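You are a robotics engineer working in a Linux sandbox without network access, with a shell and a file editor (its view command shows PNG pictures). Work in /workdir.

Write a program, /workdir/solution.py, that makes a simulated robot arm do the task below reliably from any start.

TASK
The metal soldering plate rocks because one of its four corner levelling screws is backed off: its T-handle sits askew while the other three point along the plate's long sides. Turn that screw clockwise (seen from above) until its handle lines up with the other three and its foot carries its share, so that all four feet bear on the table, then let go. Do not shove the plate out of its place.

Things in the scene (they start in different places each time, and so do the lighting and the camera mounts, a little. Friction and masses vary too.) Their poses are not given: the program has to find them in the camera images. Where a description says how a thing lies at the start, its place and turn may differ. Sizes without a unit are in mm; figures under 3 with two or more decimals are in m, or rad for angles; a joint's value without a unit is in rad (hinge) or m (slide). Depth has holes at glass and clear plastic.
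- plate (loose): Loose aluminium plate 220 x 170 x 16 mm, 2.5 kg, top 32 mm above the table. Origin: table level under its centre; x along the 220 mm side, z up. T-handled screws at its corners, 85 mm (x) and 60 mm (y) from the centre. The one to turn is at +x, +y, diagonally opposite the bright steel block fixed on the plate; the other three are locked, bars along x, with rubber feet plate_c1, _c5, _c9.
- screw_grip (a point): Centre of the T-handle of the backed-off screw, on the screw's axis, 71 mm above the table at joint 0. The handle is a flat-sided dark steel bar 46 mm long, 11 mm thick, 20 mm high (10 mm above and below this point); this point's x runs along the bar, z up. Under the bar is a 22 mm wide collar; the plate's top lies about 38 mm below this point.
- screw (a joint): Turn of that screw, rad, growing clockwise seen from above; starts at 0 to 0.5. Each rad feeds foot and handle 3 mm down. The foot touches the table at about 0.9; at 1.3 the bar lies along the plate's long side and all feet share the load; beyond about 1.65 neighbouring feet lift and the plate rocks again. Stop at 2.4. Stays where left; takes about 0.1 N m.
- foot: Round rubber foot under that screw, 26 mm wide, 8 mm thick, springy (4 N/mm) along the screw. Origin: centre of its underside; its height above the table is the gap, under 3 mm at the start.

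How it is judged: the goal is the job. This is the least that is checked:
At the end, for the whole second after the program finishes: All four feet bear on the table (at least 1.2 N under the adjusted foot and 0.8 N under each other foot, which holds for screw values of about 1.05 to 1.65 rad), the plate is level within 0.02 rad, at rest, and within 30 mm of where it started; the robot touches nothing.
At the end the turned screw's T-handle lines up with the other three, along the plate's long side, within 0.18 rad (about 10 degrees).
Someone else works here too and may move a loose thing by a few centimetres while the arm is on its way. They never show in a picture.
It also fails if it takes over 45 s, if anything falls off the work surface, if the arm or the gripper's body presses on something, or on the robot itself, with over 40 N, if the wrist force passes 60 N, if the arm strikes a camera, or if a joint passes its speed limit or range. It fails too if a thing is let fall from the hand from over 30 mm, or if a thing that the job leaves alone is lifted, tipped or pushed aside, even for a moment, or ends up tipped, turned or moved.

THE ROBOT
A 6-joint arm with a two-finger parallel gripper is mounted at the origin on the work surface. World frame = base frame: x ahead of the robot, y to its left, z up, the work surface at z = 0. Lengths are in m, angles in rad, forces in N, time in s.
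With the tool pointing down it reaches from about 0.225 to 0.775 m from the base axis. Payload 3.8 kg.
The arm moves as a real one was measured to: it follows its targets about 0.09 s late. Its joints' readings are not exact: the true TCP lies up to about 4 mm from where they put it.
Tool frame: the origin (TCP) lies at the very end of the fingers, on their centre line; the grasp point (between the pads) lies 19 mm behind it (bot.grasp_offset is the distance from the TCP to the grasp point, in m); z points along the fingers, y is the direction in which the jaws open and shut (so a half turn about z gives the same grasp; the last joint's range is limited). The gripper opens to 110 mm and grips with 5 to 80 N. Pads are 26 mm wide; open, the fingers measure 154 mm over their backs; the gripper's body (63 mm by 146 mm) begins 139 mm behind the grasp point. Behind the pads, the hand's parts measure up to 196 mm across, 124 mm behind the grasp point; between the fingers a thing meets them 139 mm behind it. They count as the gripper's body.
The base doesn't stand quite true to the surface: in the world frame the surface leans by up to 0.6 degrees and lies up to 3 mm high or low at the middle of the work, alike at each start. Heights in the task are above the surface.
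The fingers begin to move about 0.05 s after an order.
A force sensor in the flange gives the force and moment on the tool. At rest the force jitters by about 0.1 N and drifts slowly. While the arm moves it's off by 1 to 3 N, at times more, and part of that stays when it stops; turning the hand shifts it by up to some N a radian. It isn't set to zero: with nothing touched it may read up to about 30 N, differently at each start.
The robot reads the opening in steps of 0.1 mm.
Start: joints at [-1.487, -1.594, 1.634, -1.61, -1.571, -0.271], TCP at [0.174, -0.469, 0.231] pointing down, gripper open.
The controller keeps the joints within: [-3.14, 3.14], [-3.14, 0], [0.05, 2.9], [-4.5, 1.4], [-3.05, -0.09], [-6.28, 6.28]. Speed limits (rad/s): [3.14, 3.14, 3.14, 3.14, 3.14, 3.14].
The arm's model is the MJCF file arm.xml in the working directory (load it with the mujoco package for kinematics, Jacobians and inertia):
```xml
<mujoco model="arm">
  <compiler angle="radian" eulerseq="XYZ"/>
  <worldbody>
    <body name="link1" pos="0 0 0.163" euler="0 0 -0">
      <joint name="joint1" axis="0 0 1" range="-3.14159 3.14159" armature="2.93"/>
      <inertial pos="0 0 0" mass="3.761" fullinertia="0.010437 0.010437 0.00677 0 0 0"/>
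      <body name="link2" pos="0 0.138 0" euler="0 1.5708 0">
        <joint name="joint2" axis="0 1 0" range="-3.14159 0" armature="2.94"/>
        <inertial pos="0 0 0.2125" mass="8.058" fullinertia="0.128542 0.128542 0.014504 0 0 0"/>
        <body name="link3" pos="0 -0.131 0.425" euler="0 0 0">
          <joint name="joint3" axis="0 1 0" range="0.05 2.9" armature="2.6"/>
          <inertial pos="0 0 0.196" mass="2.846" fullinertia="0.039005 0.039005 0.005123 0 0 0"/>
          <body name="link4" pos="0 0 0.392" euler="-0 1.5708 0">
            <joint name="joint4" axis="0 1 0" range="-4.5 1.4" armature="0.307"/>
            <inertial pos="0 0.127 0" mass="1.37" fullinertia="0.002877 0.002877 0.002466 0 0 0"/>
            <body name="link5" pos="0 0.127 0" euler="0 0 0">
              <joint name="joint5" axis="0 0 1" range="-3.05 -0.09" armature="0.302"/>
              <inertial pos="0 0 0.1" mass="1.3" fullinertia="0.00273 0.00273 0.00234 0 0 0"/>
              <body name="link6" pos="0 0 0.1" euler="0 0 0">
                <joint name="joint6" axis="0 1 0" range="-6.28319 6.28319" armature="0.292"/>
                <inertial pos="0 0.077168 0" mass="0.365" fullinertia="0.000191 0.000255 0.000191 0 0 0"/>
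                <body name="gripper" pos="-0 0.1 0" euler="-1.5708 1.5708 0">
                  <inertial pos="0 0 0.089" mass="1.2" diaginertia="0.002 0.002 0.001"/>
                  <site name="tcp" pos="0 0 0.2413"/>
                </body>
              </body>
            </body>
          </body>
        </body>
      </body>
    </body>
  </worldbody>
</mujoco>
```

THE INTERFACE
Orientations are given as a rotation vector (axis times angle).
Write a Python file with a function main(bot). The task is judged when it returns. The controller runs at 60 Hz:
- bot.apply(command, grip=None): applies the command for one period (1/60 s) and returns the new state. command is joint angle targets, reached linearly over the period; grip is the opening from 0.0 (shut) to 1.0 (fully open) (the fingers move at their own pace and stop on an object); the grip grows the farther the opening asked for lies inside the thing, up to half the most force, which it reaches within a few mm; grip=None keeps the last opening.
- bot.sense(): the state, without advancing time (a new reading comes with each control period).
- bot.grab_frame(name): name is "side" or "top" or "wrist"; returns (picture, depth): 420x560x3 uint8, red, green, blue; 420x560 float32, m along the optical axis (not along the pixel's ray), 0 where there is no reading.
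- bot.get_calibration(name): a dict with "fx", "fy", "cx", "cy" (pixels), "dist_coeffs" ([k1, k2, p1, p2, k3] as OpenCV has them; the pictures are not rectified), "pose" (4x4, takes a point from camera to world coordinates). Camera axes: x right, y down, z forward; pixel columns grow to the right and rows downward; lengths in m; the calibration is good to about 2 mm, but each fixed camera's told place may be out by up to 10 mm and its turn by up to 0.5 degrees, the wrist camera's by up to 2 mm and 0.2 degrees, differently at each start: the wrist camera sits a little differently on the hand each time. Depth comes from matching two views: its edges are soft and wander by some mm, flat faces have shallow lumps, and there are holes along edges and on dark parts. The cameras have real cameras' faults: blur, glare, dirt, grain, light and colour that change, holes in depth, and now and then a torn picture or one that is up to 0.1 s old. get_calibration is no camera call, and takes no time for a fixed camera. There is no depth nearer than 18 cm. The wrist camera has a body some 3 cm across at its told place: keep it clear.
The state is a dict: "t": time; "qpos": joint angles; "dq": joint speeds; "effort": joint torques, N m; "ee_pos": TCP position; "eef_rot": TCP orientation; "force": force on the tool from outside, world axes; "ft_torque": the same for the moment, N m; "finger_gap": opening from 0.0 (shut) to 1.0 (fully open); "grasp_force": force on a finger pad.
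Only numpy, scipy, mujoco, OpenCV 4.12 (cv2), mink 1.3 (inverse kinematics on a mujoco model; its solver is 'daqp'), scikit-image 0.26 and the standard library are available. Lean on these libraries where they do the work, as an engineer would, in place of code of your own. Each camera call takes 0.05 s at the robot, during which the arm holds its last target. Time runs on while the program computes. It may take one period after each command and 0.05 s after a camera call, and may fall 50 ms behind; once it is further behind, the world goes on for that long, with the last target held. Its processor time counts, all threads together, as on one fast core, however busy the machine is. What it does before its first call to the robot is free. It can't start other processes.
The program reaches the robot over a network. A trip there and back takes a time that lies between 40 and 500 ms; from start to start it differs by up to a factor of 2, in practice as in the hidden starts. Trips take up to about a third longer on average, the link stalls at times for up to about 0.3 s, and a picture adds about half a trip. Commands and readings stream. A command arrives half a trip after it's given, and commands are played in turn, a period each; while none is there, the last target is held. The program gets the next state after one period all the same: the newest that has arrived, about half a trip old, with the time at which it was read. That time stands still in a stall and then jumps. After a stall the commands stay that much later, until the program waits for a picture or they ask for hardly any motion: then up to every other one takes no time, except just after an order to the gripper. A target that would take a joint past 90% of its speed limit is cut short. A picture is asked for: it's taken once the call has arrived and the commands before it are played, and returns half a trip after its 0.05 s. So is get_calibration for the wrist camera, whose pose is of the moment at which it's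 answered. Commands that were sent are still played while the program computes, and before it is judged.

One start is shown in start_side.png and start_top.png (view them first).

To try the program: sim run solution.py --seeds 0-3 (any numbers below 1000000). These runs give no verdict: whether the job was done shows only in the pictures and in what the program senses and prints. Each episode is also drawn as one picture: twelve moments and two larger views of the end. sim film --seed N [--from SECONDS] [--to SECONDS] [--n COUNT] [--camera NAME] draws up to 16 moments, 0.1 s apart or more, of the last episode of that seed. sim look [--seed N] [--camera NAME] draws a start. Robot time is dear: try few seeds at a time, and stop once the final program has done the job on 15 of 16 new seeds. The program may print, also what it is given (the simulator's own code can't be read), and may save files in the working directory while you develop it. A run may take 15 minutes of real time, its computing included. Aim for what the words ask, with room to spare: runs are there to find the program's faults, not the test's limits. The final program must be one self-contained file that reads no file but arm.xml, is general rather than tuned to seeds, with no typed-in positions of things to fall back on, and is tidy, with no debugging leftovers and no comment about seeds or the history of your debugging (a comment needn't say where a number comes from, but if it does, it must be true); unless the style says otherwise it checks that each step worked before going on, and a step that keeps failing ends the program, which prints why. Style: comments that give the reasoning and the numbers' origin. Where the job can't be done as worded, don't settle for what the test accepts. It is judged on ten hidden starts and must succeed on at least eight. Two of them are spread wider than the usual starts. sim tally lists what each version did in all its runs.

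View /workdir/start_side.png

View /workdir/start_top.png

```bash
cd /workdir; ls -la; cat arm.xml | head -5; sim --help; sim run --help; sim look --help; nproc
```

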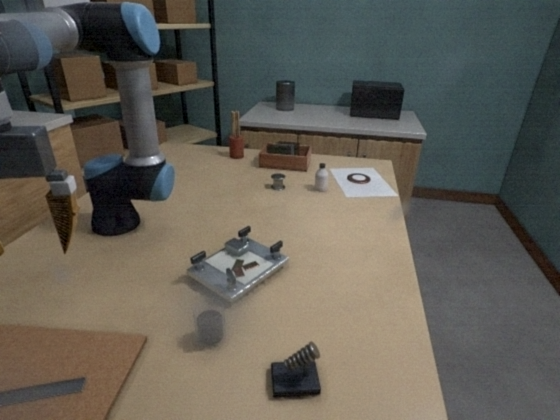

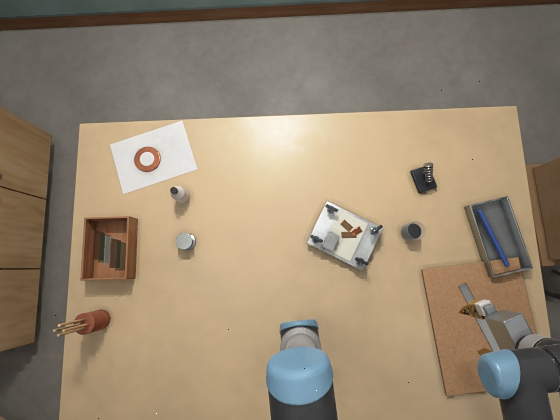

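```text
total 516
drwxr-xr-x  3 agent agent   4096 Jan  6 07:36 .
drwxr-xr-x 23 root  root    4096 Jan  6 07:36 ..
-rw-r--r--  1 agent agent   1907 Jan  1  1970 arm.xml
drwxr-xr-x  2 agent agent   4096 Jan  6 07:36 pics
-rw-r--r--  1 agent agent 302638 Jan  1  1970 start_side.png
-rw-r--r--  1 agent agent 208724 Jan  1  1970 start_top.png
<mujoco model="arm">
  <compiler angle="radian" eulerseq="XYZ"/>
  <worldbody>
    <body name="link1" pos="0 0 0.163" euler="0 0 -0">
      <joint name="joint1" axis="0 0 1" range="-3.14159 3.14159" armature="2.93"/>
usage: sim [-h] {run,look,film,tally} ...

positional arguments:
  {run,look,film,tally}

options:
  -h, --help            show this help message and exit
usage: sim run [-h] [--seeds SEEDS] [--film] program

positional arguments:
  program

options:
  -h, --help     show this help message and exit
  --seeds SEEDS
  --film
usage: sim look [-h] [--seed SEED] [--camera CAMERA]

options:
  -h, --help       show this help message and exit
  --seed SEED
  --camera CAMERA
4
```

```bash
cd /workdir; mkdir -p dev; cat > dev/cap0.py <<'E'
import numpy as np, pickle, time
def main(bot):
    s=bot.sense(); print(s)
    d={}
    for n in ("top","side","wrist"):
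        d[n]=(*bot.grab_frame(n),bot.get_calibration(n)); print(n,d[n][2],bot.sense()['t'])
    d['s']=bot.sense()
    print([x for x in dir(bot) if not x.startswith('_')], bot.grasp_offset)
    pickle.dump(d,open('dev/s0_%d.pkl'%(time.time()*1000%1e9),'wb'))
E
sim run dev/cap0.py --seeds 0-5; ls dev pics; sim look --seed 1 --camera wrist
```

```text
seed 0: ran (2.39 s)
  peaks (forces smoothed over 0.04 s; joint_speed as a share of its limit): {'wrist_N': 0.03, 'joint_speed': 0.0}
  printed:
    {'t': 0.0, 'qpos': array([-1.487304, -1.594308,  1.633812, -1.610292, -1.5708  , -0.27132 ]), 'dq': array([ 0.00094487, -0.00054321, -0.00142198, -0.00019327, -0.00184534,
            0.0003471 ]), 'effort': array([-7.18407276e-02, -2.36606427e+01, -2.45415149e+01, -2.80290554e+00,
           -1.05225870e-02,  3.77910002e-03]), 'ee_pos': array([ 0.17370349, -0.46884693,  0.23110016]), 'eef_rot': array([-1.79453733e+00, -2.57860215e+00, -6.39595010e-06]), 'force': array([  5.19108286,   9.73077456, -16.28332326]), 'ft_torque': array([ 0.34105928, -0.3336873 , -0.09009195]), 'grasp_force': 0.0, 'finger_gap': 0.9999095022624435}
    top {'fx': 334.5125, 'fy': 334.5125, 'cx': 281.8625, 'cy': 215.45000000000002, 'dist_coeffs': array([0., 0., 0., 0., 0.]), 'pose': array([[-0.01014718, -0.98119648,  0.19274467,  0.34120378],
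           [-0.99994293,  0.00931245, -0.00523626,  0.04228445],
           [ 0.00334287, -0.19278681, -0.98123497,  1.19574165],
           [ 0.        ,  0.        ,  0.        ,  1.        ]])} 0.2
    side {'fx': 370.055, 'fy': 370.055, 'cx': 279.5, 'cy': 209.5, 'dist_coeffs': array([-0.05,  0.06,  0.  ,  0.  ,  0.  ]), 'pose': array([[ 0.98889851,  0.07899115, -0.12585763,  0.70332634],
           [ 0.14814741, -0.45860811,  0.87620257, -0.95870704],
           [ 0.01149292, -0.8851209 , -0.4652192 ,  0.60409473],
           [ 0.        ,  0.        ,  0.        ,  1.        ]])} 0.55
    wrist {'fx': 426.3875, 'fy': 426.3875, 'cx': 272.7625, 'cy': 183.51250000000002, 'dist_coeffs': array([ 0.16, -0.22,  0.  ,  0.  ,  0.  ]), 'pose': array([[-9.37925956e-01, -3.38354328e-01, -7.62315591e-02,
             1.89013581e-01],
           [-3.46835415e-01,  9.14793201e-01,  2.07023172e-01,
            -5.41000111e-01],
           [-3.11074054e-04,  2.20612211e-01, -9.75361551e-01,
             4.52277888e-01],
           [ 0.00000000e+00,  0.00000000e+00,  0.00000000e+00,
             1.00000000e+00]])} 1.025
    ['PlanningError', 'apply', 'get_calibration', 'grab_frame', 'grasp_offset', 'sense'] 0.0189
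seed 1: ran (2.07 s)
  peaks (forces smoothed over 0.04 s; joint_speed as a share of its limit): {'wrist_N': 0.03, 'joint_speed': 0.0}
  printed:
    {'t': 0.0, 'qpos': array([-1.487304, -1.594296,  1.6338  , -1.610304, -1.5708  , -0.271296]), 'dq': array([-0.00010875,  0.00019952, -0.00119726,  0.00037743,  0.00108656,
            0.00167653]), 'effort': array([-6.98029046e-02, -2.36729654e+01, -2.45368639e+01, -2.80150998e+00,
           -1.38294622e-04,  8.77120899e-03]), 'ee_pos': array([ 0.17370426, -0.46885609,  0.23110148]), 'eef_rot': array([-1.79457264e+00, -2.57858689e+00,  8.12386052e-06]), 'force': array([ 1.38097535, -9.45237298, -4.2036168 ]), 'ft_torque': array([-0.11203543, -0.00775986, -0.01075166]), 'grasp_force': 0.0, 'finger_gap': 0.9999095022624435}
    top {'fx': 334.5125, 'fy': 334.5125, 'cx': 281.8625, 'cy': 215.45000000000002, 'dist_coeffs': array([0., 0., 0., 0., 0.]), 'pose': array([[-1.99726223e-02, -9.79546485e-01,  2.00224320e-01,
             3.17764100e-01],
           [-9.99791374e-01,  2.04247522e-02,  1.92477345e-04,
             5.40853560e-02],
           [-4.27807262e-03, -2.00178704e-01, -9.79750062e-01,
             1.21412998e+00],
           [ 0.00000000e+00,  0.00000000e+00,  0.00000000e+00,
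             1.00000000e+00]])} 0.1583
    side {'fx': 370.055, 'fy': 370.055, 'cx': 279.5, 'cy': 209.5, 'dist_coeffs': array([-0.05,  0.06,  0.  ,  0.  ,  0.  ]), 'pose': array([[ 0.99125123,  0.04423703, -0.12435466,  0.70256184],
           [ 0.13028283, -0.47891496,  0.86813987, -0.94442299],
           [-0.02115138, -0.876746  , -0.48048837,  0.62003677],
           [ 0.        ,  0.        ,  0.        ,  1.        ]])} 0.3583
    wrist {'fx': 426.3875, 'fy': 426.3875, 'cx': 272.7625, 'cy': 183.51250000000002, 'dist_coeffs': array([ 0.16, -0.22,  0.  ,  0.  ,  0.  ]), 'pose': array([[-9.37925969e-01, -3.38354291e-01, -7.62315515e-02,
             1.89013840e-01],
           [-3.46835377e-01,  9.14793229e-01,  2.07023113e-01,
            -5.41000088e-01],
           [-3.11051647e-04,  2.20612153e-01, -9.75361564e-01,
             4.52276925e-01],
           [ 0.00000000e+00,  0.00000000e+00,  0.00000000e+00,
             1.00000000e+00]])} 0.7083
    ['PlanningError', 'apply', 'get_calibration', 'grab_frame', 'grasp_offset', 'sense'] 0.0189
seed 2: ran (2.26 s)
  peaks (forces smoothed over 0.04 s; joint_speed as a share of its limit): {'wrist_N': 0.03, 'joint_speed': 0.0}
  printed:
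    {'t': 0.0, 'qpos': array([-1.487292, -1.594296,  1.633812, -1.610304, -1.570812, -0.271284]), 'dq': array([-0.00029875, -0.00075175,  0.00107271,  0.00099057,  0.00034829,
           -0.00077323]), 'effort': array([-7.18069689e-02, -2.36812488e+01, -2.45418822e+01, -2.80309288e+00,
           -9.66989730e-03, -6.74894032e-03]), 'ee_pos': array([ 0.17370545, -0.46885008,  0.23109558]), 'eef_rot': array([-1.79456299e+00, -2.57857303e+00,  5.62466613e-06]), 'force': array([ -0.39032753,  -3.45745155, -14.02067748]), 'ft_torque': array([-0.02567541,  0.20524418, -0.04909158]), 'grasp_force': 0.0, 'finger_gap': 0.9999095022624435}
    top {'fx': 334.5125, 'fy': 334.5125, 'cx': 281.8625, 'cy': 215.45000000000002, 'dist_coeffs': array([0., 0., 0., 0., 0.]), 'pose': array([[ 0.01113032, -0.98024131,  0.19749202,  0.33247727],
           [-0.99951846, -0.01662751, -0.0261986 ,  0.06866979],
           [ 0.02896475, -0.19710532, -0.97995435,  1.22552677],
           [ 0.        ,  0.        ,  0.        ,  1.        ]])} 0.2583
    side {'fx': 370.055, 'fy': 370.055, 'cx': 279.5, 'cy': 209.5, 'dist_coeffs': array([-0.05,  0.06,  0.  ,  0.  ,  0.  ]), 'pose': array([[ 0.99025992,  0.08560613, -0.1098038 ,  0.70060129],
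           [ 0.13791517, -0.49493676,  0.85791433, -0.93883807],
           [ 0.01909679, -0.86470179, -0.50192243,  0.64292392],
           [ 0.        ,  0.        ,  0.        ,  1.        ]])} 0.4833
    wrist {'fx': 426.3875, 'fy': 426.3875, 'cx': 272.7625, 'cy': 183.51250000000002, 'dist_coeffs': array([ 0.16, -0.22,  0.  ,  0.  ,  0.  ]), 'pose': array([[-9.37925898e-01, -3.38354491e-01, -7.62315490e-02,
             1.89014825e-01],
           [-3.46835572e-01,  9.14793171e-01,  2.07023043e-01,
            -5.41000873e-01],
           [-3.11075808e-04,  2.20612086e-01, -9.75361579e-01,
             4.52275760e-01],
           [ 0.00000000e+00,  0.00000000e+00,  0.00000000e+00,
             1.00000000e+00]])} 0.8917
    ['PlanningError', 'apply', 'get_calibration', 'grab_frame', 'grasp_offset', 'sense'] 0.0189
seed 3: ran (2.26 s)
  peaks (forces smoothed over 0.04 s; joint_speed as a share of its limit): {'wrist_N': 0.03, 'joint_speed': 0.0}
  printed:
    {'t': 0.0, 'qpos': array([-1.487292, -1.594296,  1.6338  , -1.610304, -1.570788, -0.271296]), 'dq': array([-0.00054967,  0.0006922 ,  0.00027056,  0.00129387, -0.00087591,
           -0.00041543]), 'effort': array([-7.96721363e-02, -2.36951659e+01, -2.45439993e+01, -2.79255012e+00,
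           -5.23544589e-03, -1.32741455e-03]), 'ee_pos': array([ 0.17371397, -0.46885367,  0.23110148]), 'eef_rot': array([1.79455245e+00, 2.57859087e+00, 3.89639273e-06]), 'force': array([4.64641023, 0.10669135, 0.67879941]), 'ft_torque': array([ 0.00257929, -0.05769871, -0.03511041]), 'grasp_force': 0.0, 'finger_gap': 0.9999095022624435}
    top {'fx': 334.5125, 'fy': 334.5125, 'cx': 281.8625, 'cy': 215.45000000000002, 'dist_coeffs': array([0., 0., 0., 0., 0.]), 'pose': array([[ 0.02329487, -0.98573472,  0.16668654,  0.34610418],
           [-0.99972635, -0.02261231,  0.0059918 ,  0.0529158 ],
           [-0.00213715, -0.16678051, -0.98599173,  1.22347497],
           [ 0.        ,  0.        ,  0.        ,  1.        ]])} 0.2
    side {'fx': 370.055, 'fy': 370.055, 'cx': 279.5, 'cy': 209.5, 'dist_coeffs': array([-0.05,  0.06,  0.  ,  0.  ,  0.  ]), 'pose': array([[ 0.98963577,  0.08015067, -0.11915077,  0.68277024],
           [ 0.14291484, -0.46875705,  0.87168927, -0.9310132 ],
           [ 0.01401371, -0.8796833 , -0.47535346,  0.60651266],
           [ 0.        ,  0.        ,  0.        ,  1.        ]])} 0.475
    wrist {'fx': 426.3875, 'fy': 426.3875, 'cx': 272.7625, 'cy': 183.51250000000002, 'dist_coeffs': array([ 0.16, -0.22,  0.  ,  0.  ,  0.  ]), 'pose': array([[-9.37925920e-01, -3.38354440e-01, -7.62315048e-02,
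             1.89014033e-01],
           [-3.46835512e-01,  9.14793143e-01,  2.07023265e-01,
            -5.41000417e-01],
           [-3.11182810e-04,  2.20612279e-01, -9.75361536e-01,
             4.52277217e-01],
           [ 0.00000000e+00,  0.00000000e+00,  0.00000000e+00,
             1.00000000e+00]])} 0.8833
    ['PlanningError', 'apply', 'get_calibration', 'grab_frame', 'grasp_offset', 'sense'] 0.0189
seed 4: ran (2.21 s)
  peaks (forces smoothed over 0.04 s; joint_speed as a share of its limit): {'wrist_N': 0.03, 'joint_speed': 0.0}
  printed:
    {'t': 0.0, 'qpos': array([-1.487292, -1.594296,  1.6338  , -1.610292, -1.5708  , -0.271296]), 'dq': array([ 1.64521573e-05,  2.91732294e-04, -3.29556358e-04, -2.39250982e-04,
           -1.27814387e-03,  7.09527271e-04]), 'effort': array([-7.34458113e-02, -2.36885401e+01, -2.45440413e+01, -2.79936630e+00,
           -1.80739567e-02, -5.12217277e-03]), 'ee_pos': array([ 0.17370954, -0.46884993,  0.23110028]), 'eef_rot': array([-1.79455280e+00, -2.57859138e+00, -6.39571997e-06]), 'force': array([-11.7060523 ,  -1.09312131,  -3.47534792]), 'ft_torque': array([-0.01073819,  0.38846319, -0.07705927]), 'grasp_force': 0.0, 'finger_gap': 0.9999095022624435}
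    top {'fx': 334.5125, 'fy': 334.5125, 'cx': 281.8625, 'cy': 215.45000000000002, 'dist_coeffs': array([0., 0., 0., 0., 0.]), 'pose': array([[ 0.09303487, -0.97468727,  0.20329595,  0.32113598],
           [-0.99565783, -0.09172301,  0.01588641,  0.04117596],
           [ 0.00316264, -0.20389119, -0.97898845,  1.2134956 ],
           [ 0.        ,  0.        ,  0.        ,  1.        ]])} 0.1833
    side {'fx': 370.055, 'fy': 370.055, 'cx': 279.5, 'cy': 209.5, 'dist_coeffs': array([-0.05,  0.06,  0.  ,  0.  ,  0.  ]), 'pose': array([[ 0.98273837,  0.09120072, -0.16095876,  0.71759534],
           [ 0.18495971, -0.46602187,  0.86522455, -0.97404004],
           [ 0.0038988 , -0.88006025, -0.47484604,  0.63461378],
           [ 0.        ,  0.        ,  0.        ,  1.        ]])} 0.4333
    wrist {'fx': 426.3875, 'fy': 426.3875, 'cx': 272.7625, 'cy': 183.51250000000002, 'dist_coeffs': array([ 0.16, -0.22,  0.  ,  0.  ,  0.  ]), 'pose': array([[-9.37925902e-01, -3.38354492e-01, -7.62314947e-02,
             1.89013723e-01],
           [-3.46835561e-01,  9.14793139e-01,  2.07023203e-01,
            -5.40999690e-01],
           [-3.11182392e-04,  2.20612217e-01, -9.75361550e-01,
             4.52276811e-01],
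           [ 0.00000000e+00,  0.00000000e+00,  0.00000000e+00,
             1.00000000e+00]])} 0.8333
    ['PlanningError', 'apply', 'get_calibration', 'grab_frame', 'grasp_offset', 'sense'] 0.0189
seed 5: ran (2.27 s)
  peaks (forces smoothed over 0.04 s; joint_speed as a share of its limit): {'wrist_N': 0.03, 'joint_speed': 0.0}
  printed:
    {'t': 0.0, 'qpos': array([-1.487292, -1.594308,  1.6338  , -1.610316, -1.570788, -0.271308]), 'dq': array([ 0.00059699,  0.00153894, -0.00063899, -0.00091904, -0.00010533,
            0.00032314]), 'effort': array([-7.25162900e-02, -2.37057632e+01, -2.45534537e+01, -2.79503503e+00,
           -2.05961246e-02,  4.39519767e-03]), 'ee_pos': array([ 0.17371424, -0.46885693,  0.23110846]), 'eef_rot': array([ 1.79452823e+00,  2.57858908e+00, -2.51428364e-05]), 'force': array([  2.12418259, -11.40802858,  -2.26769403]), 'ft_torque': array([-0.63453353, -0.18537106,  0.33215923]), 'grasp_force': 0.0, 'finger_gap': 0.9999095022624435}
    top {'fx': 334.5125, 'fy': 334.5125, 'cx': 281.8625, 'cy': 215.45000000000002, 'dist_coeffs': array([0., 0., 0., 0., 0.]), 'pose': array([[-0.01874001, -0.98183204,  0.18882442,  0.33166773],
           [-0.99965975,  0.01497256, -0.02135896,  0.06400263],
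           [ 0.01814373, -0.18916044, -0.98177856,  1.20336739],
           [ 0.        ,  0.        ,  0.        ,  1.        ]])} 0.1167
    side {'fx': 370.055, 'fy': 370.055, 'cx': 279.5, 'cy': 209.5, 'dist_coeffs': array([-0.05,  0.06,  0.  ,  0.  ,  0.  ]), 'pose': array([[ 0.99148345,  0.04619961, -0.1217627 ,  0.68265578],
           [ 0.12926099, -0.46310224,  0.87682833, -0.94735563],
           [-0.01587946, -0.88509995, -0.46513001,  0.62614237],
           [ 0.        ,  0.        ,  0.        ,  1.        ]])} 0.525
    wrist {'fx': 426.3875, 'fy': 426.3875, 'cx': 272.7625, 'cy': 183.51250000000002, 'dist_coeffs': array([ 0.16, -0.22,  0.  ,  0.  ,  0.  ]), 'pose': array([[-9.37925961e-01, -3.38354306e-01, -7.62315850e-02,
             1.89014562e-01],
           [-3.46835400e-01,  9.14793220e-01,  2.07023117e-01,
            -5.41000964e-01],
           [-3.11026098e-04,  2.20612168e-01, -9.75361561e-01,
             4.52276391e-01],
           [ 0.00000000e+00,  0.00000000e+00,  0.00000000e+00,
             1.00000000e+00]])} 0.9
    ['PlanningError', 'apply', 'get_calibration', 'grab_frame', 'grasp_offset', 'sense'] 0.0189
6 run
dev:
cap0.py
s0_221033003.pkl
s0_221033105.pkl
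s0_221033428.pkl
s0_221033933.pkl
s0_221039237.pkl
s0_221039545.pkl

pics:
picture: /workdir/pics/look_1.png
```

```bash
cd /workdir; cat > dev/v0.py <<'E'
import pickle,glob,cv2,numpy as np
rows=[]
for f in sorted(glob.glob('dev/s0_*')):
    d=pickle.load(open(f,'rb')); im,dp,c=d['top']
    v,u=np.mgrid[:420,:560]
    P=np.stack([(u-c['cx'])/c['fx']*dp,(v-c['cy'])/c['fy']*dp,dp],-1)@c['pose'][:3,:3].T+c['pose'][:3,3]
    h=cv2.applyColorMap(np.clip((P[...,2]+.02)/.12*255,0,255).astype('u1'),cv2.COLORMAP_TURBO);h[dp==0]=0
    rows.append(np.hstack([im[90:,:,::-1],h[90:]]))
cv2.imwrite('dev/a.png',np.vstack([np.hstack(rows[i:i+2]) for i in (0,2,4)]))
from scipy.spatial.transform import Rotation as R
s=d['s'];T=np.eye(4);T[:3,:3]=R.from_rotvec(s['eef_rot']).as_matrix();T[:3,3]=s['ee_pos']
print(T.round(4));print((np.linalg.inv(T)@d['wrist'][2]['pose']).round(4))
E
python dev/v0.py
```

View /workdir/dev/a.png

View /workdir/pics/look_1.png

```text
[[-0.3474  0.9377 -0.      0.1737]
 [ 0.9377  0.3474 -0.     -0.4689]
 [-0.     -0.     -1.      0.2311]
 [ 0.      0.      0.      1.    ]]
[[ 6.000e-04  9.754e-01  2.206e-01 -7.300e-02]
 [-1.000e+00  5.000e-04  4.000e-04 -1.070e-02]
 [ 3.000e-04 -2.206e-01  9.754e-01 -2.212e-01]
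 [ 0.000e+00  0.000e+00  0.000e+00  1.000e+00]]
```

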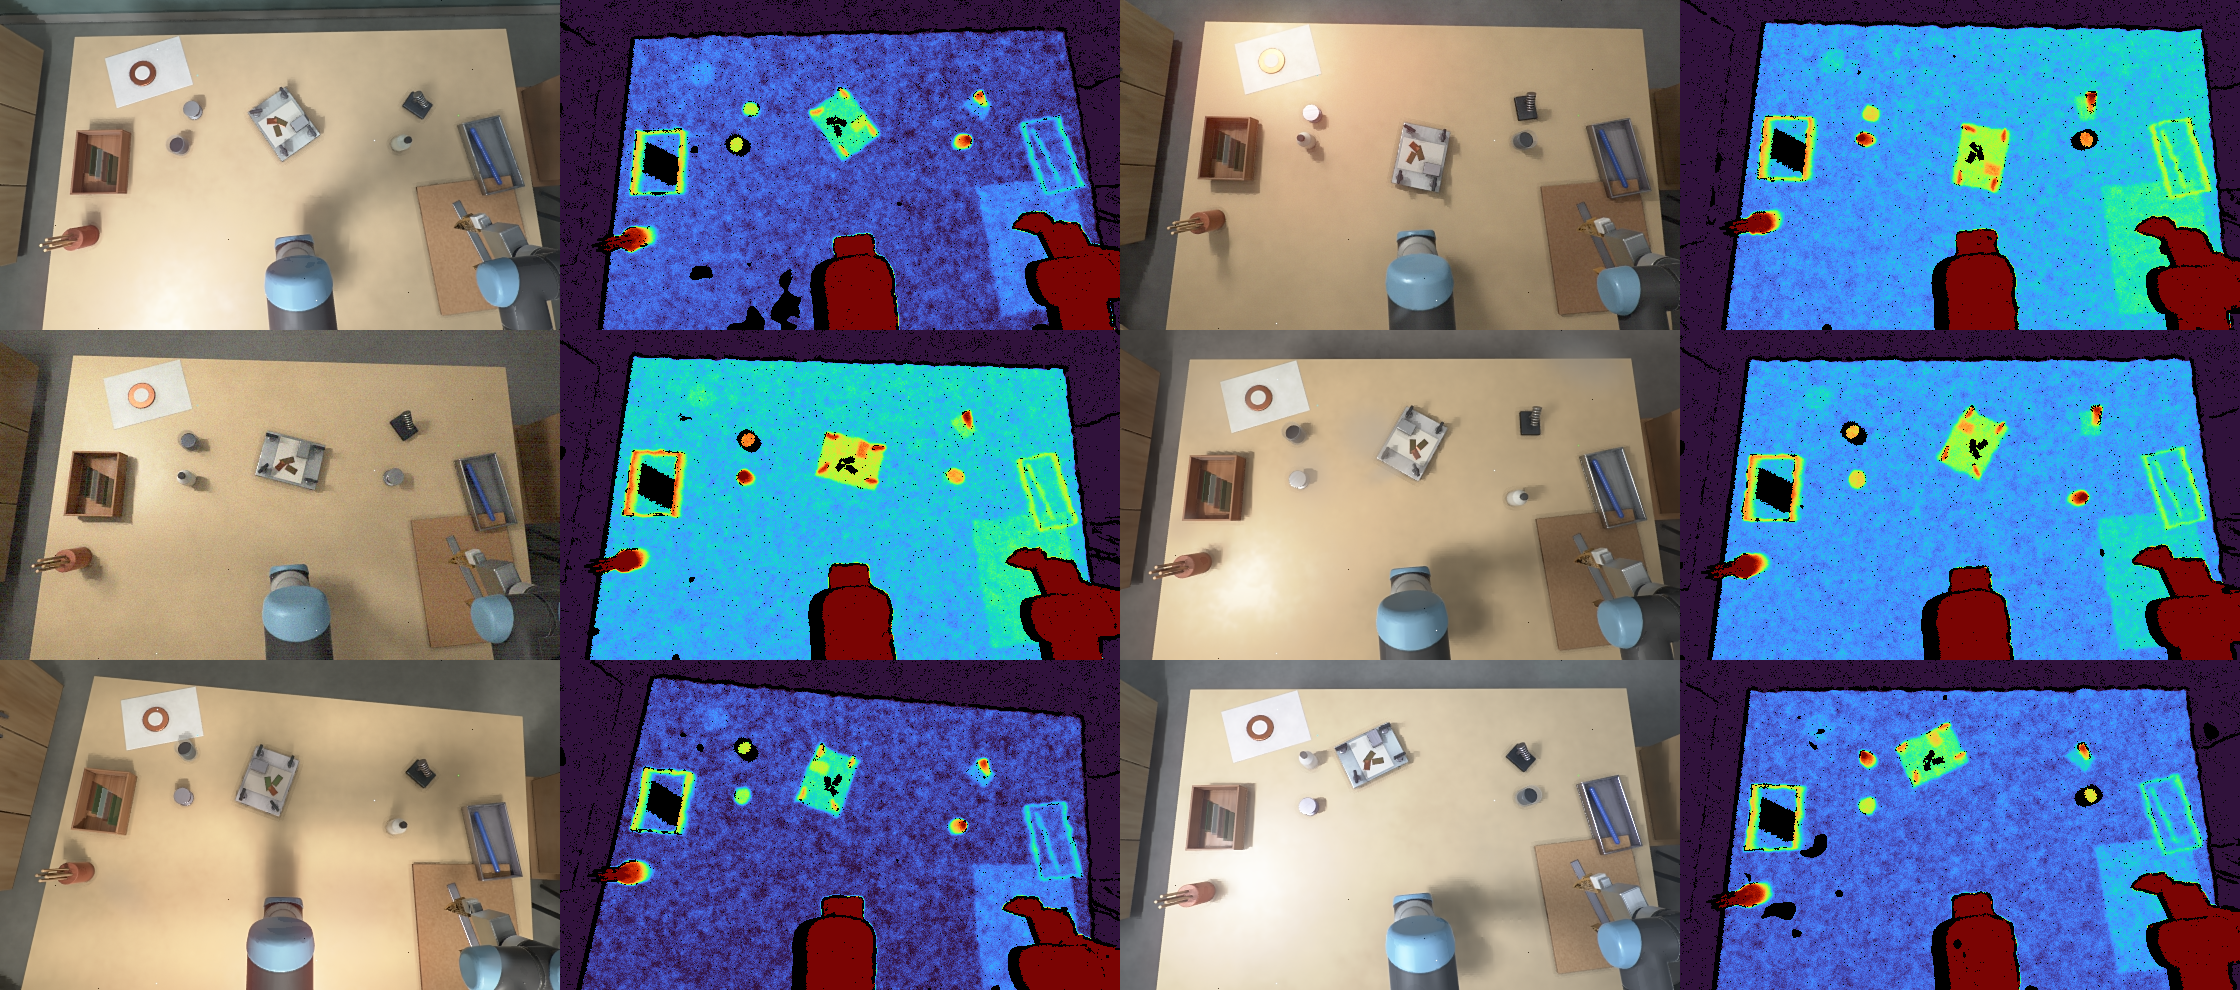

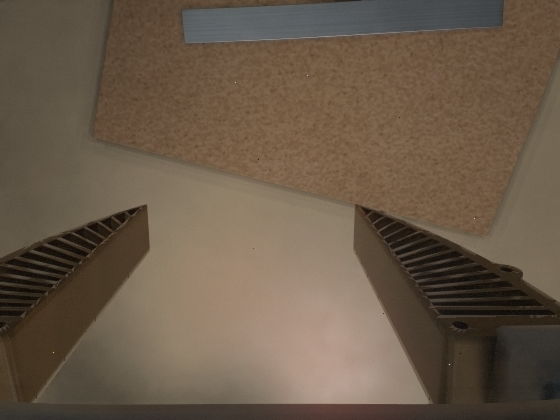

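```bash
cd /workdir; cat > dev/base.py <<'E'
import cv2, mujoco, numpy as np
from scipy.spatial.transform import Rotation
cv2.setNumThreads(1)
DT=1/60
def rot2(a): return np.array([[np.cos(a),-np.sin(a)],[np.sin(a),np.cos(a)]])
def down(yaw):
    c,s=np.cos(yaw),np.sin(yaw)
    return np.array([[c,s,0],[s,-c,0],[0,0,-1.]])
def rays(c):
    K=np.array([[c['fx'],0,c['cx']],[0,c['fy'],c['cy']],[0,0,1]])
    m=cv2.initInverseRectificationMap(K,np.asarray(c['dist_coeffs'],float),None,np.eye(3),(560,420),cv2.CV_32FC2)[0]
    return np.dstack([m,np.ones((420,560),'f4')])
def cloud(dp,c):
    return (rays(c)*dp[...,None])@c['pose'][:3,:3].T+c['pose'][:3,3]
def plane(P,z0,bands):
    w=np.array([0,0,z0]);A=np.c_[P[:,:2],np.ones(len(P))]
    for b in bands:
        k=abs(P[:,2]-A@w)<b; w=np.linalg.lstsq(A[k],P[k,2],rcond=None)[0]
    return w
def coarse(dp,c):
    P=cloud(dp,c); ok=(dp>0)&(np.hypot(P[...,0],P[...,1])<.95)
    w=plane(P[ok][::7],0,(.04,.015,.008,.006))
    h=P[...,2]-P[...,:2]@w[:2]-w[2]
    m=(ok&(h>.02)&(h<.095)).astype('u1')
    n,lab=cv2.connectedComponents(cv2.morphologyEx(m,cv2.MORPH_OPEN,np.ones((3,3))))
    best=None
    for i in range(1,n):
        k=lab==i
        if k.sum()<500: continue
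        (x,y),(a,b),ang=cv2.minAreaRect((P[k][:,:2]*1000).astype('f4'))
        ang=np.radians(ang)
        if a<b:a,b,ang=b,a,ang+np.pi/2
        e=abs(a-225)+abs(b-175)+abs(np.median(h[k])-.032)*3000
        if best is None or e<best[0]: best=(e,np.array([x,y])/1000,ang,k)
    e,xy,ang,k=best
    L=(P[k][:,:2]-xy)@rot2(ang); hh=h[k]
    s=np.sum((hh>.045)*np.sign(L[:,0])*(abs(L[:,0])<.07))
    if s>0: ang+=np.pi
    return xy,ang,e,s
class Arm:
    def __init__(s,bot):
        s.m=mujoco.MjModel.from_xml_path('arm.xml');s.d=mujoco.MjData(s.m);s.bot=bot;s.q=bot.sense()['qpos'].copy()
    def fk(s,q):
        s.d.qpos[:]=q;mujoco.mj_kinematics(s.m,s.d);mujoco.mj_comPos(s.m,s.d)
        return s.d.site_xpos[0].copy(),s.d.site_xmat[0].reshape(3,3).copy()
    def ik(s,p,yaw,q):
        q=q.copy();J=np.zeros((6,6))
        for _ in range(50):
            x,R=s.fk(q);e=np.r_[p-x,Rotation.from_matrix(down(yaw)@R.T).as_rotvec()]
            if np.linalg.norm(e)<1e-6:break
            mujoco.mj_jacSite(s.m,s.d,J[:3],J[3:],0);dq=np.linalg.solve(J,e);q+=dq*min(1,.3/abs(dq).max())
        return q
    def go(s,p,yaw,T,grip=None):
        x,R=s.fk(s.q);y0=np.arctan2(R[1,0],R[0,0]);dy=(yaw-y0+np.pi)%(2*np.pi)-np.pi
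        a=np.array([np.hypot(*x[:2]),np.arctan2(x[1],x[0]),x[2]]);b=np.array([np.hypot(*p[:2]),np.arctan2(p[1],p[0]),p[2]])
        n=int(T*60)
        for i in range(1,n+1):
            u=i/n;u=u**3*(10-15*u+6*u*u);r,t,z=a+(b-a)*u
            s.q=s.ik(np.array([r*np.cos(t),r*np.sin(t),z]),y0+dy*u,s.q);s.bot.apply(s.q,grip)
    def hold(s,T,grip=None):
        for _ in range(int(T*60)):s.bot.apply(s.q,grip)
E
cat dev/base.py > dev/cap1.py; cat >> dev/cap1.py <<'E'
import pickle,time
def main(bot):
    arm=Arm(bot);D=[]
    def snap(n):
        f=bot.grab_frame(n);c=bot.get_calibration(n);D.append((*f,c,bot.sense()));return f[1],c
    xy,ang,e,s=coarse(*snap('top'));print(xy,ang,e,s)
    az=np.arctan2(xy[1],xy[0])
    yaw=ang+np.pi*np.round((az+np.pi-ang)/np.pi)
    arm.go(np.r_[xy,.23],yaw,3.,1.);arm.hold(.3);snap('wrist');snap('top')
    g=xy+rot2(ang)@[.085,.06]
    yaw=ang+1.05;yaw+=np.pi*np.round((az+np.pi-yaw)/np.pi)
    arm.go(np.r_[g,.15],yaw,2.,1.);arm.hold(.3);snap('wrist')
    arm.go(np.r_[g,.105],yaw,1.,.6);arm.hold(.3);snap('wrist');snap('top')
    print(arm.q)
    pickle.dump(D,open('dev/s1_%.3f_%.3f.pkl'%tuple(xy),'wb'))
E
cd dev; python -c "
from base import *
import pickle,glob
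for f in sorted(glob.glob('s0_*')):
    d=pickle.load(open(f,'rb'));print(coarse(*d['top'][1:]))
"; cd ..; sim run dev/cap1.py --seeds 0-5
```

```text
(array([0.57341504, 0.04723294]), np.float64(0.5995478688296146), np.float64(10.749655902665943), np.float64(-162.0))
(array([ 0.43835336, -0.00931727]), np.float64(6.10190326598762), np.float64(9.466590736087134), np.float64(183.0))
(array([0.55686584, 0.00587746]), np.float64(1.3260362431242376), np.float64(7.412629286869754), np.float64(-172.0))
(array([ 0.61599719, -0.00084081]), np.float64(2.6625711333187585), np.float64(9.282623176305817), np.float64(-175.0))
(array([0.58934546, 0.11712083]), np.float64(2.86914248564309), np.float64(12.289597190691675), np.float64(-191.0))
(array([0.67978143, 0.14874673]), np.float64(2.0126759044755733), np.float64(10.423807207108515), np.float64(-182.0))
seed 0: ran (10.45 s, 0.05 s of it while the program computed)
  peaks (forces smoothed over 0.04 s; joint_speed as a share of its limit): {'wrist_N': 0.87, 'joint_speed': 0.33}
  printed:
    [ 0.61599719 -0.00084081] 2.6625711333187585 9.282623176305817 -175.0
    [-0.29326852 -1.50148898  1.86854991 -1.9378674  -1.57079871 -0.86425067]
seed 1: ran (9.97 s, 0.06 s of it while the program computed)
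  peaks (forces smoothed over 0.04 s; joint_speed as a share of its limit): {'wrist_N': 2.3, 'joint_speed': 0.27}
  printed:
    [0.57341504 0.04723294] 0.5995478688296146 10.749655902665943 -162.0
    [ 0.01756418 -1.2388066   1.54588463 -1.87788537 -1.5707961  -1.63198736]
seed 2: ran (10.27 s)
  peaks (forces smoothed over 0.04 s; joint_speed as a share of its limit): {'wrist_N': 1.36, 'joint_speed': 0.67}
  printed:
    [0.55686584 0.00587746] 1.3260362431242376 7.412629286869754 -172.0
    [-0.06032211 -1.46313922  1.82626542 -1.9339275  -1.57079912  0.70523063]
seed 3: ran (10.28 s)
  peaks (forces smoothed over 0.04 s; joint_speed as a share of its limit): {'wrist_N': 0.84, 'joint_speed': 0.27}
  printed:
    [ 0.43835336 -0.00931727] 6.10190326598762 9.466590736087134 183.0
    [-0.18927188 -1.45248947  1.81422497 -1.93254238 -1.57079813 -1.05799352]
seed 4: ran (10.33 s, 0.06 s of it while the program computed)
  peaks (forces smoothed over 0.04 s; joint_speed as a share of its limit): {'wrist_N': 3.87, 'joint_speed': 0.33}
  printed:
    [0.58934546 0.11712083] 2.86914248564309 12.289597190691675 -191.0
    [-0.10656337 -1.53733694  1.90653745 -1.94000702 -1.57079866 -0.88411687]
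seed 5: ran (10.13 s, 0.06 s of it while the program computed)
  peaks (forces smoothed over 0.04 s; joint_speed as a share of its limit): {'wrist_N': 2.01, 'joint_speed': 0.3}
  printed:
    [0.67978143 0.14874673] 2.0126759044755733 10.423807207108515 -182.0
    [ 0.11005807 -1.24910254  1.55994139 -1.88164183 -1.57079993  0.18897115]
seed 0 drawn, picture: /workdir/pics/film_12_0.png
seed 1 drawn, picture: /workdir/pics/film_12_1.png
seed 2 drawn, picture: /workdir/pics/film_12_2.png
seed 3 drawn, picture: /workdir/pics/film_12_3.png
seed 4 drawn, picture: /workdir/pics/film_12_4.png
seed 5 drawn, picture: /workdir/pics/film_12_5.png
6 run
```

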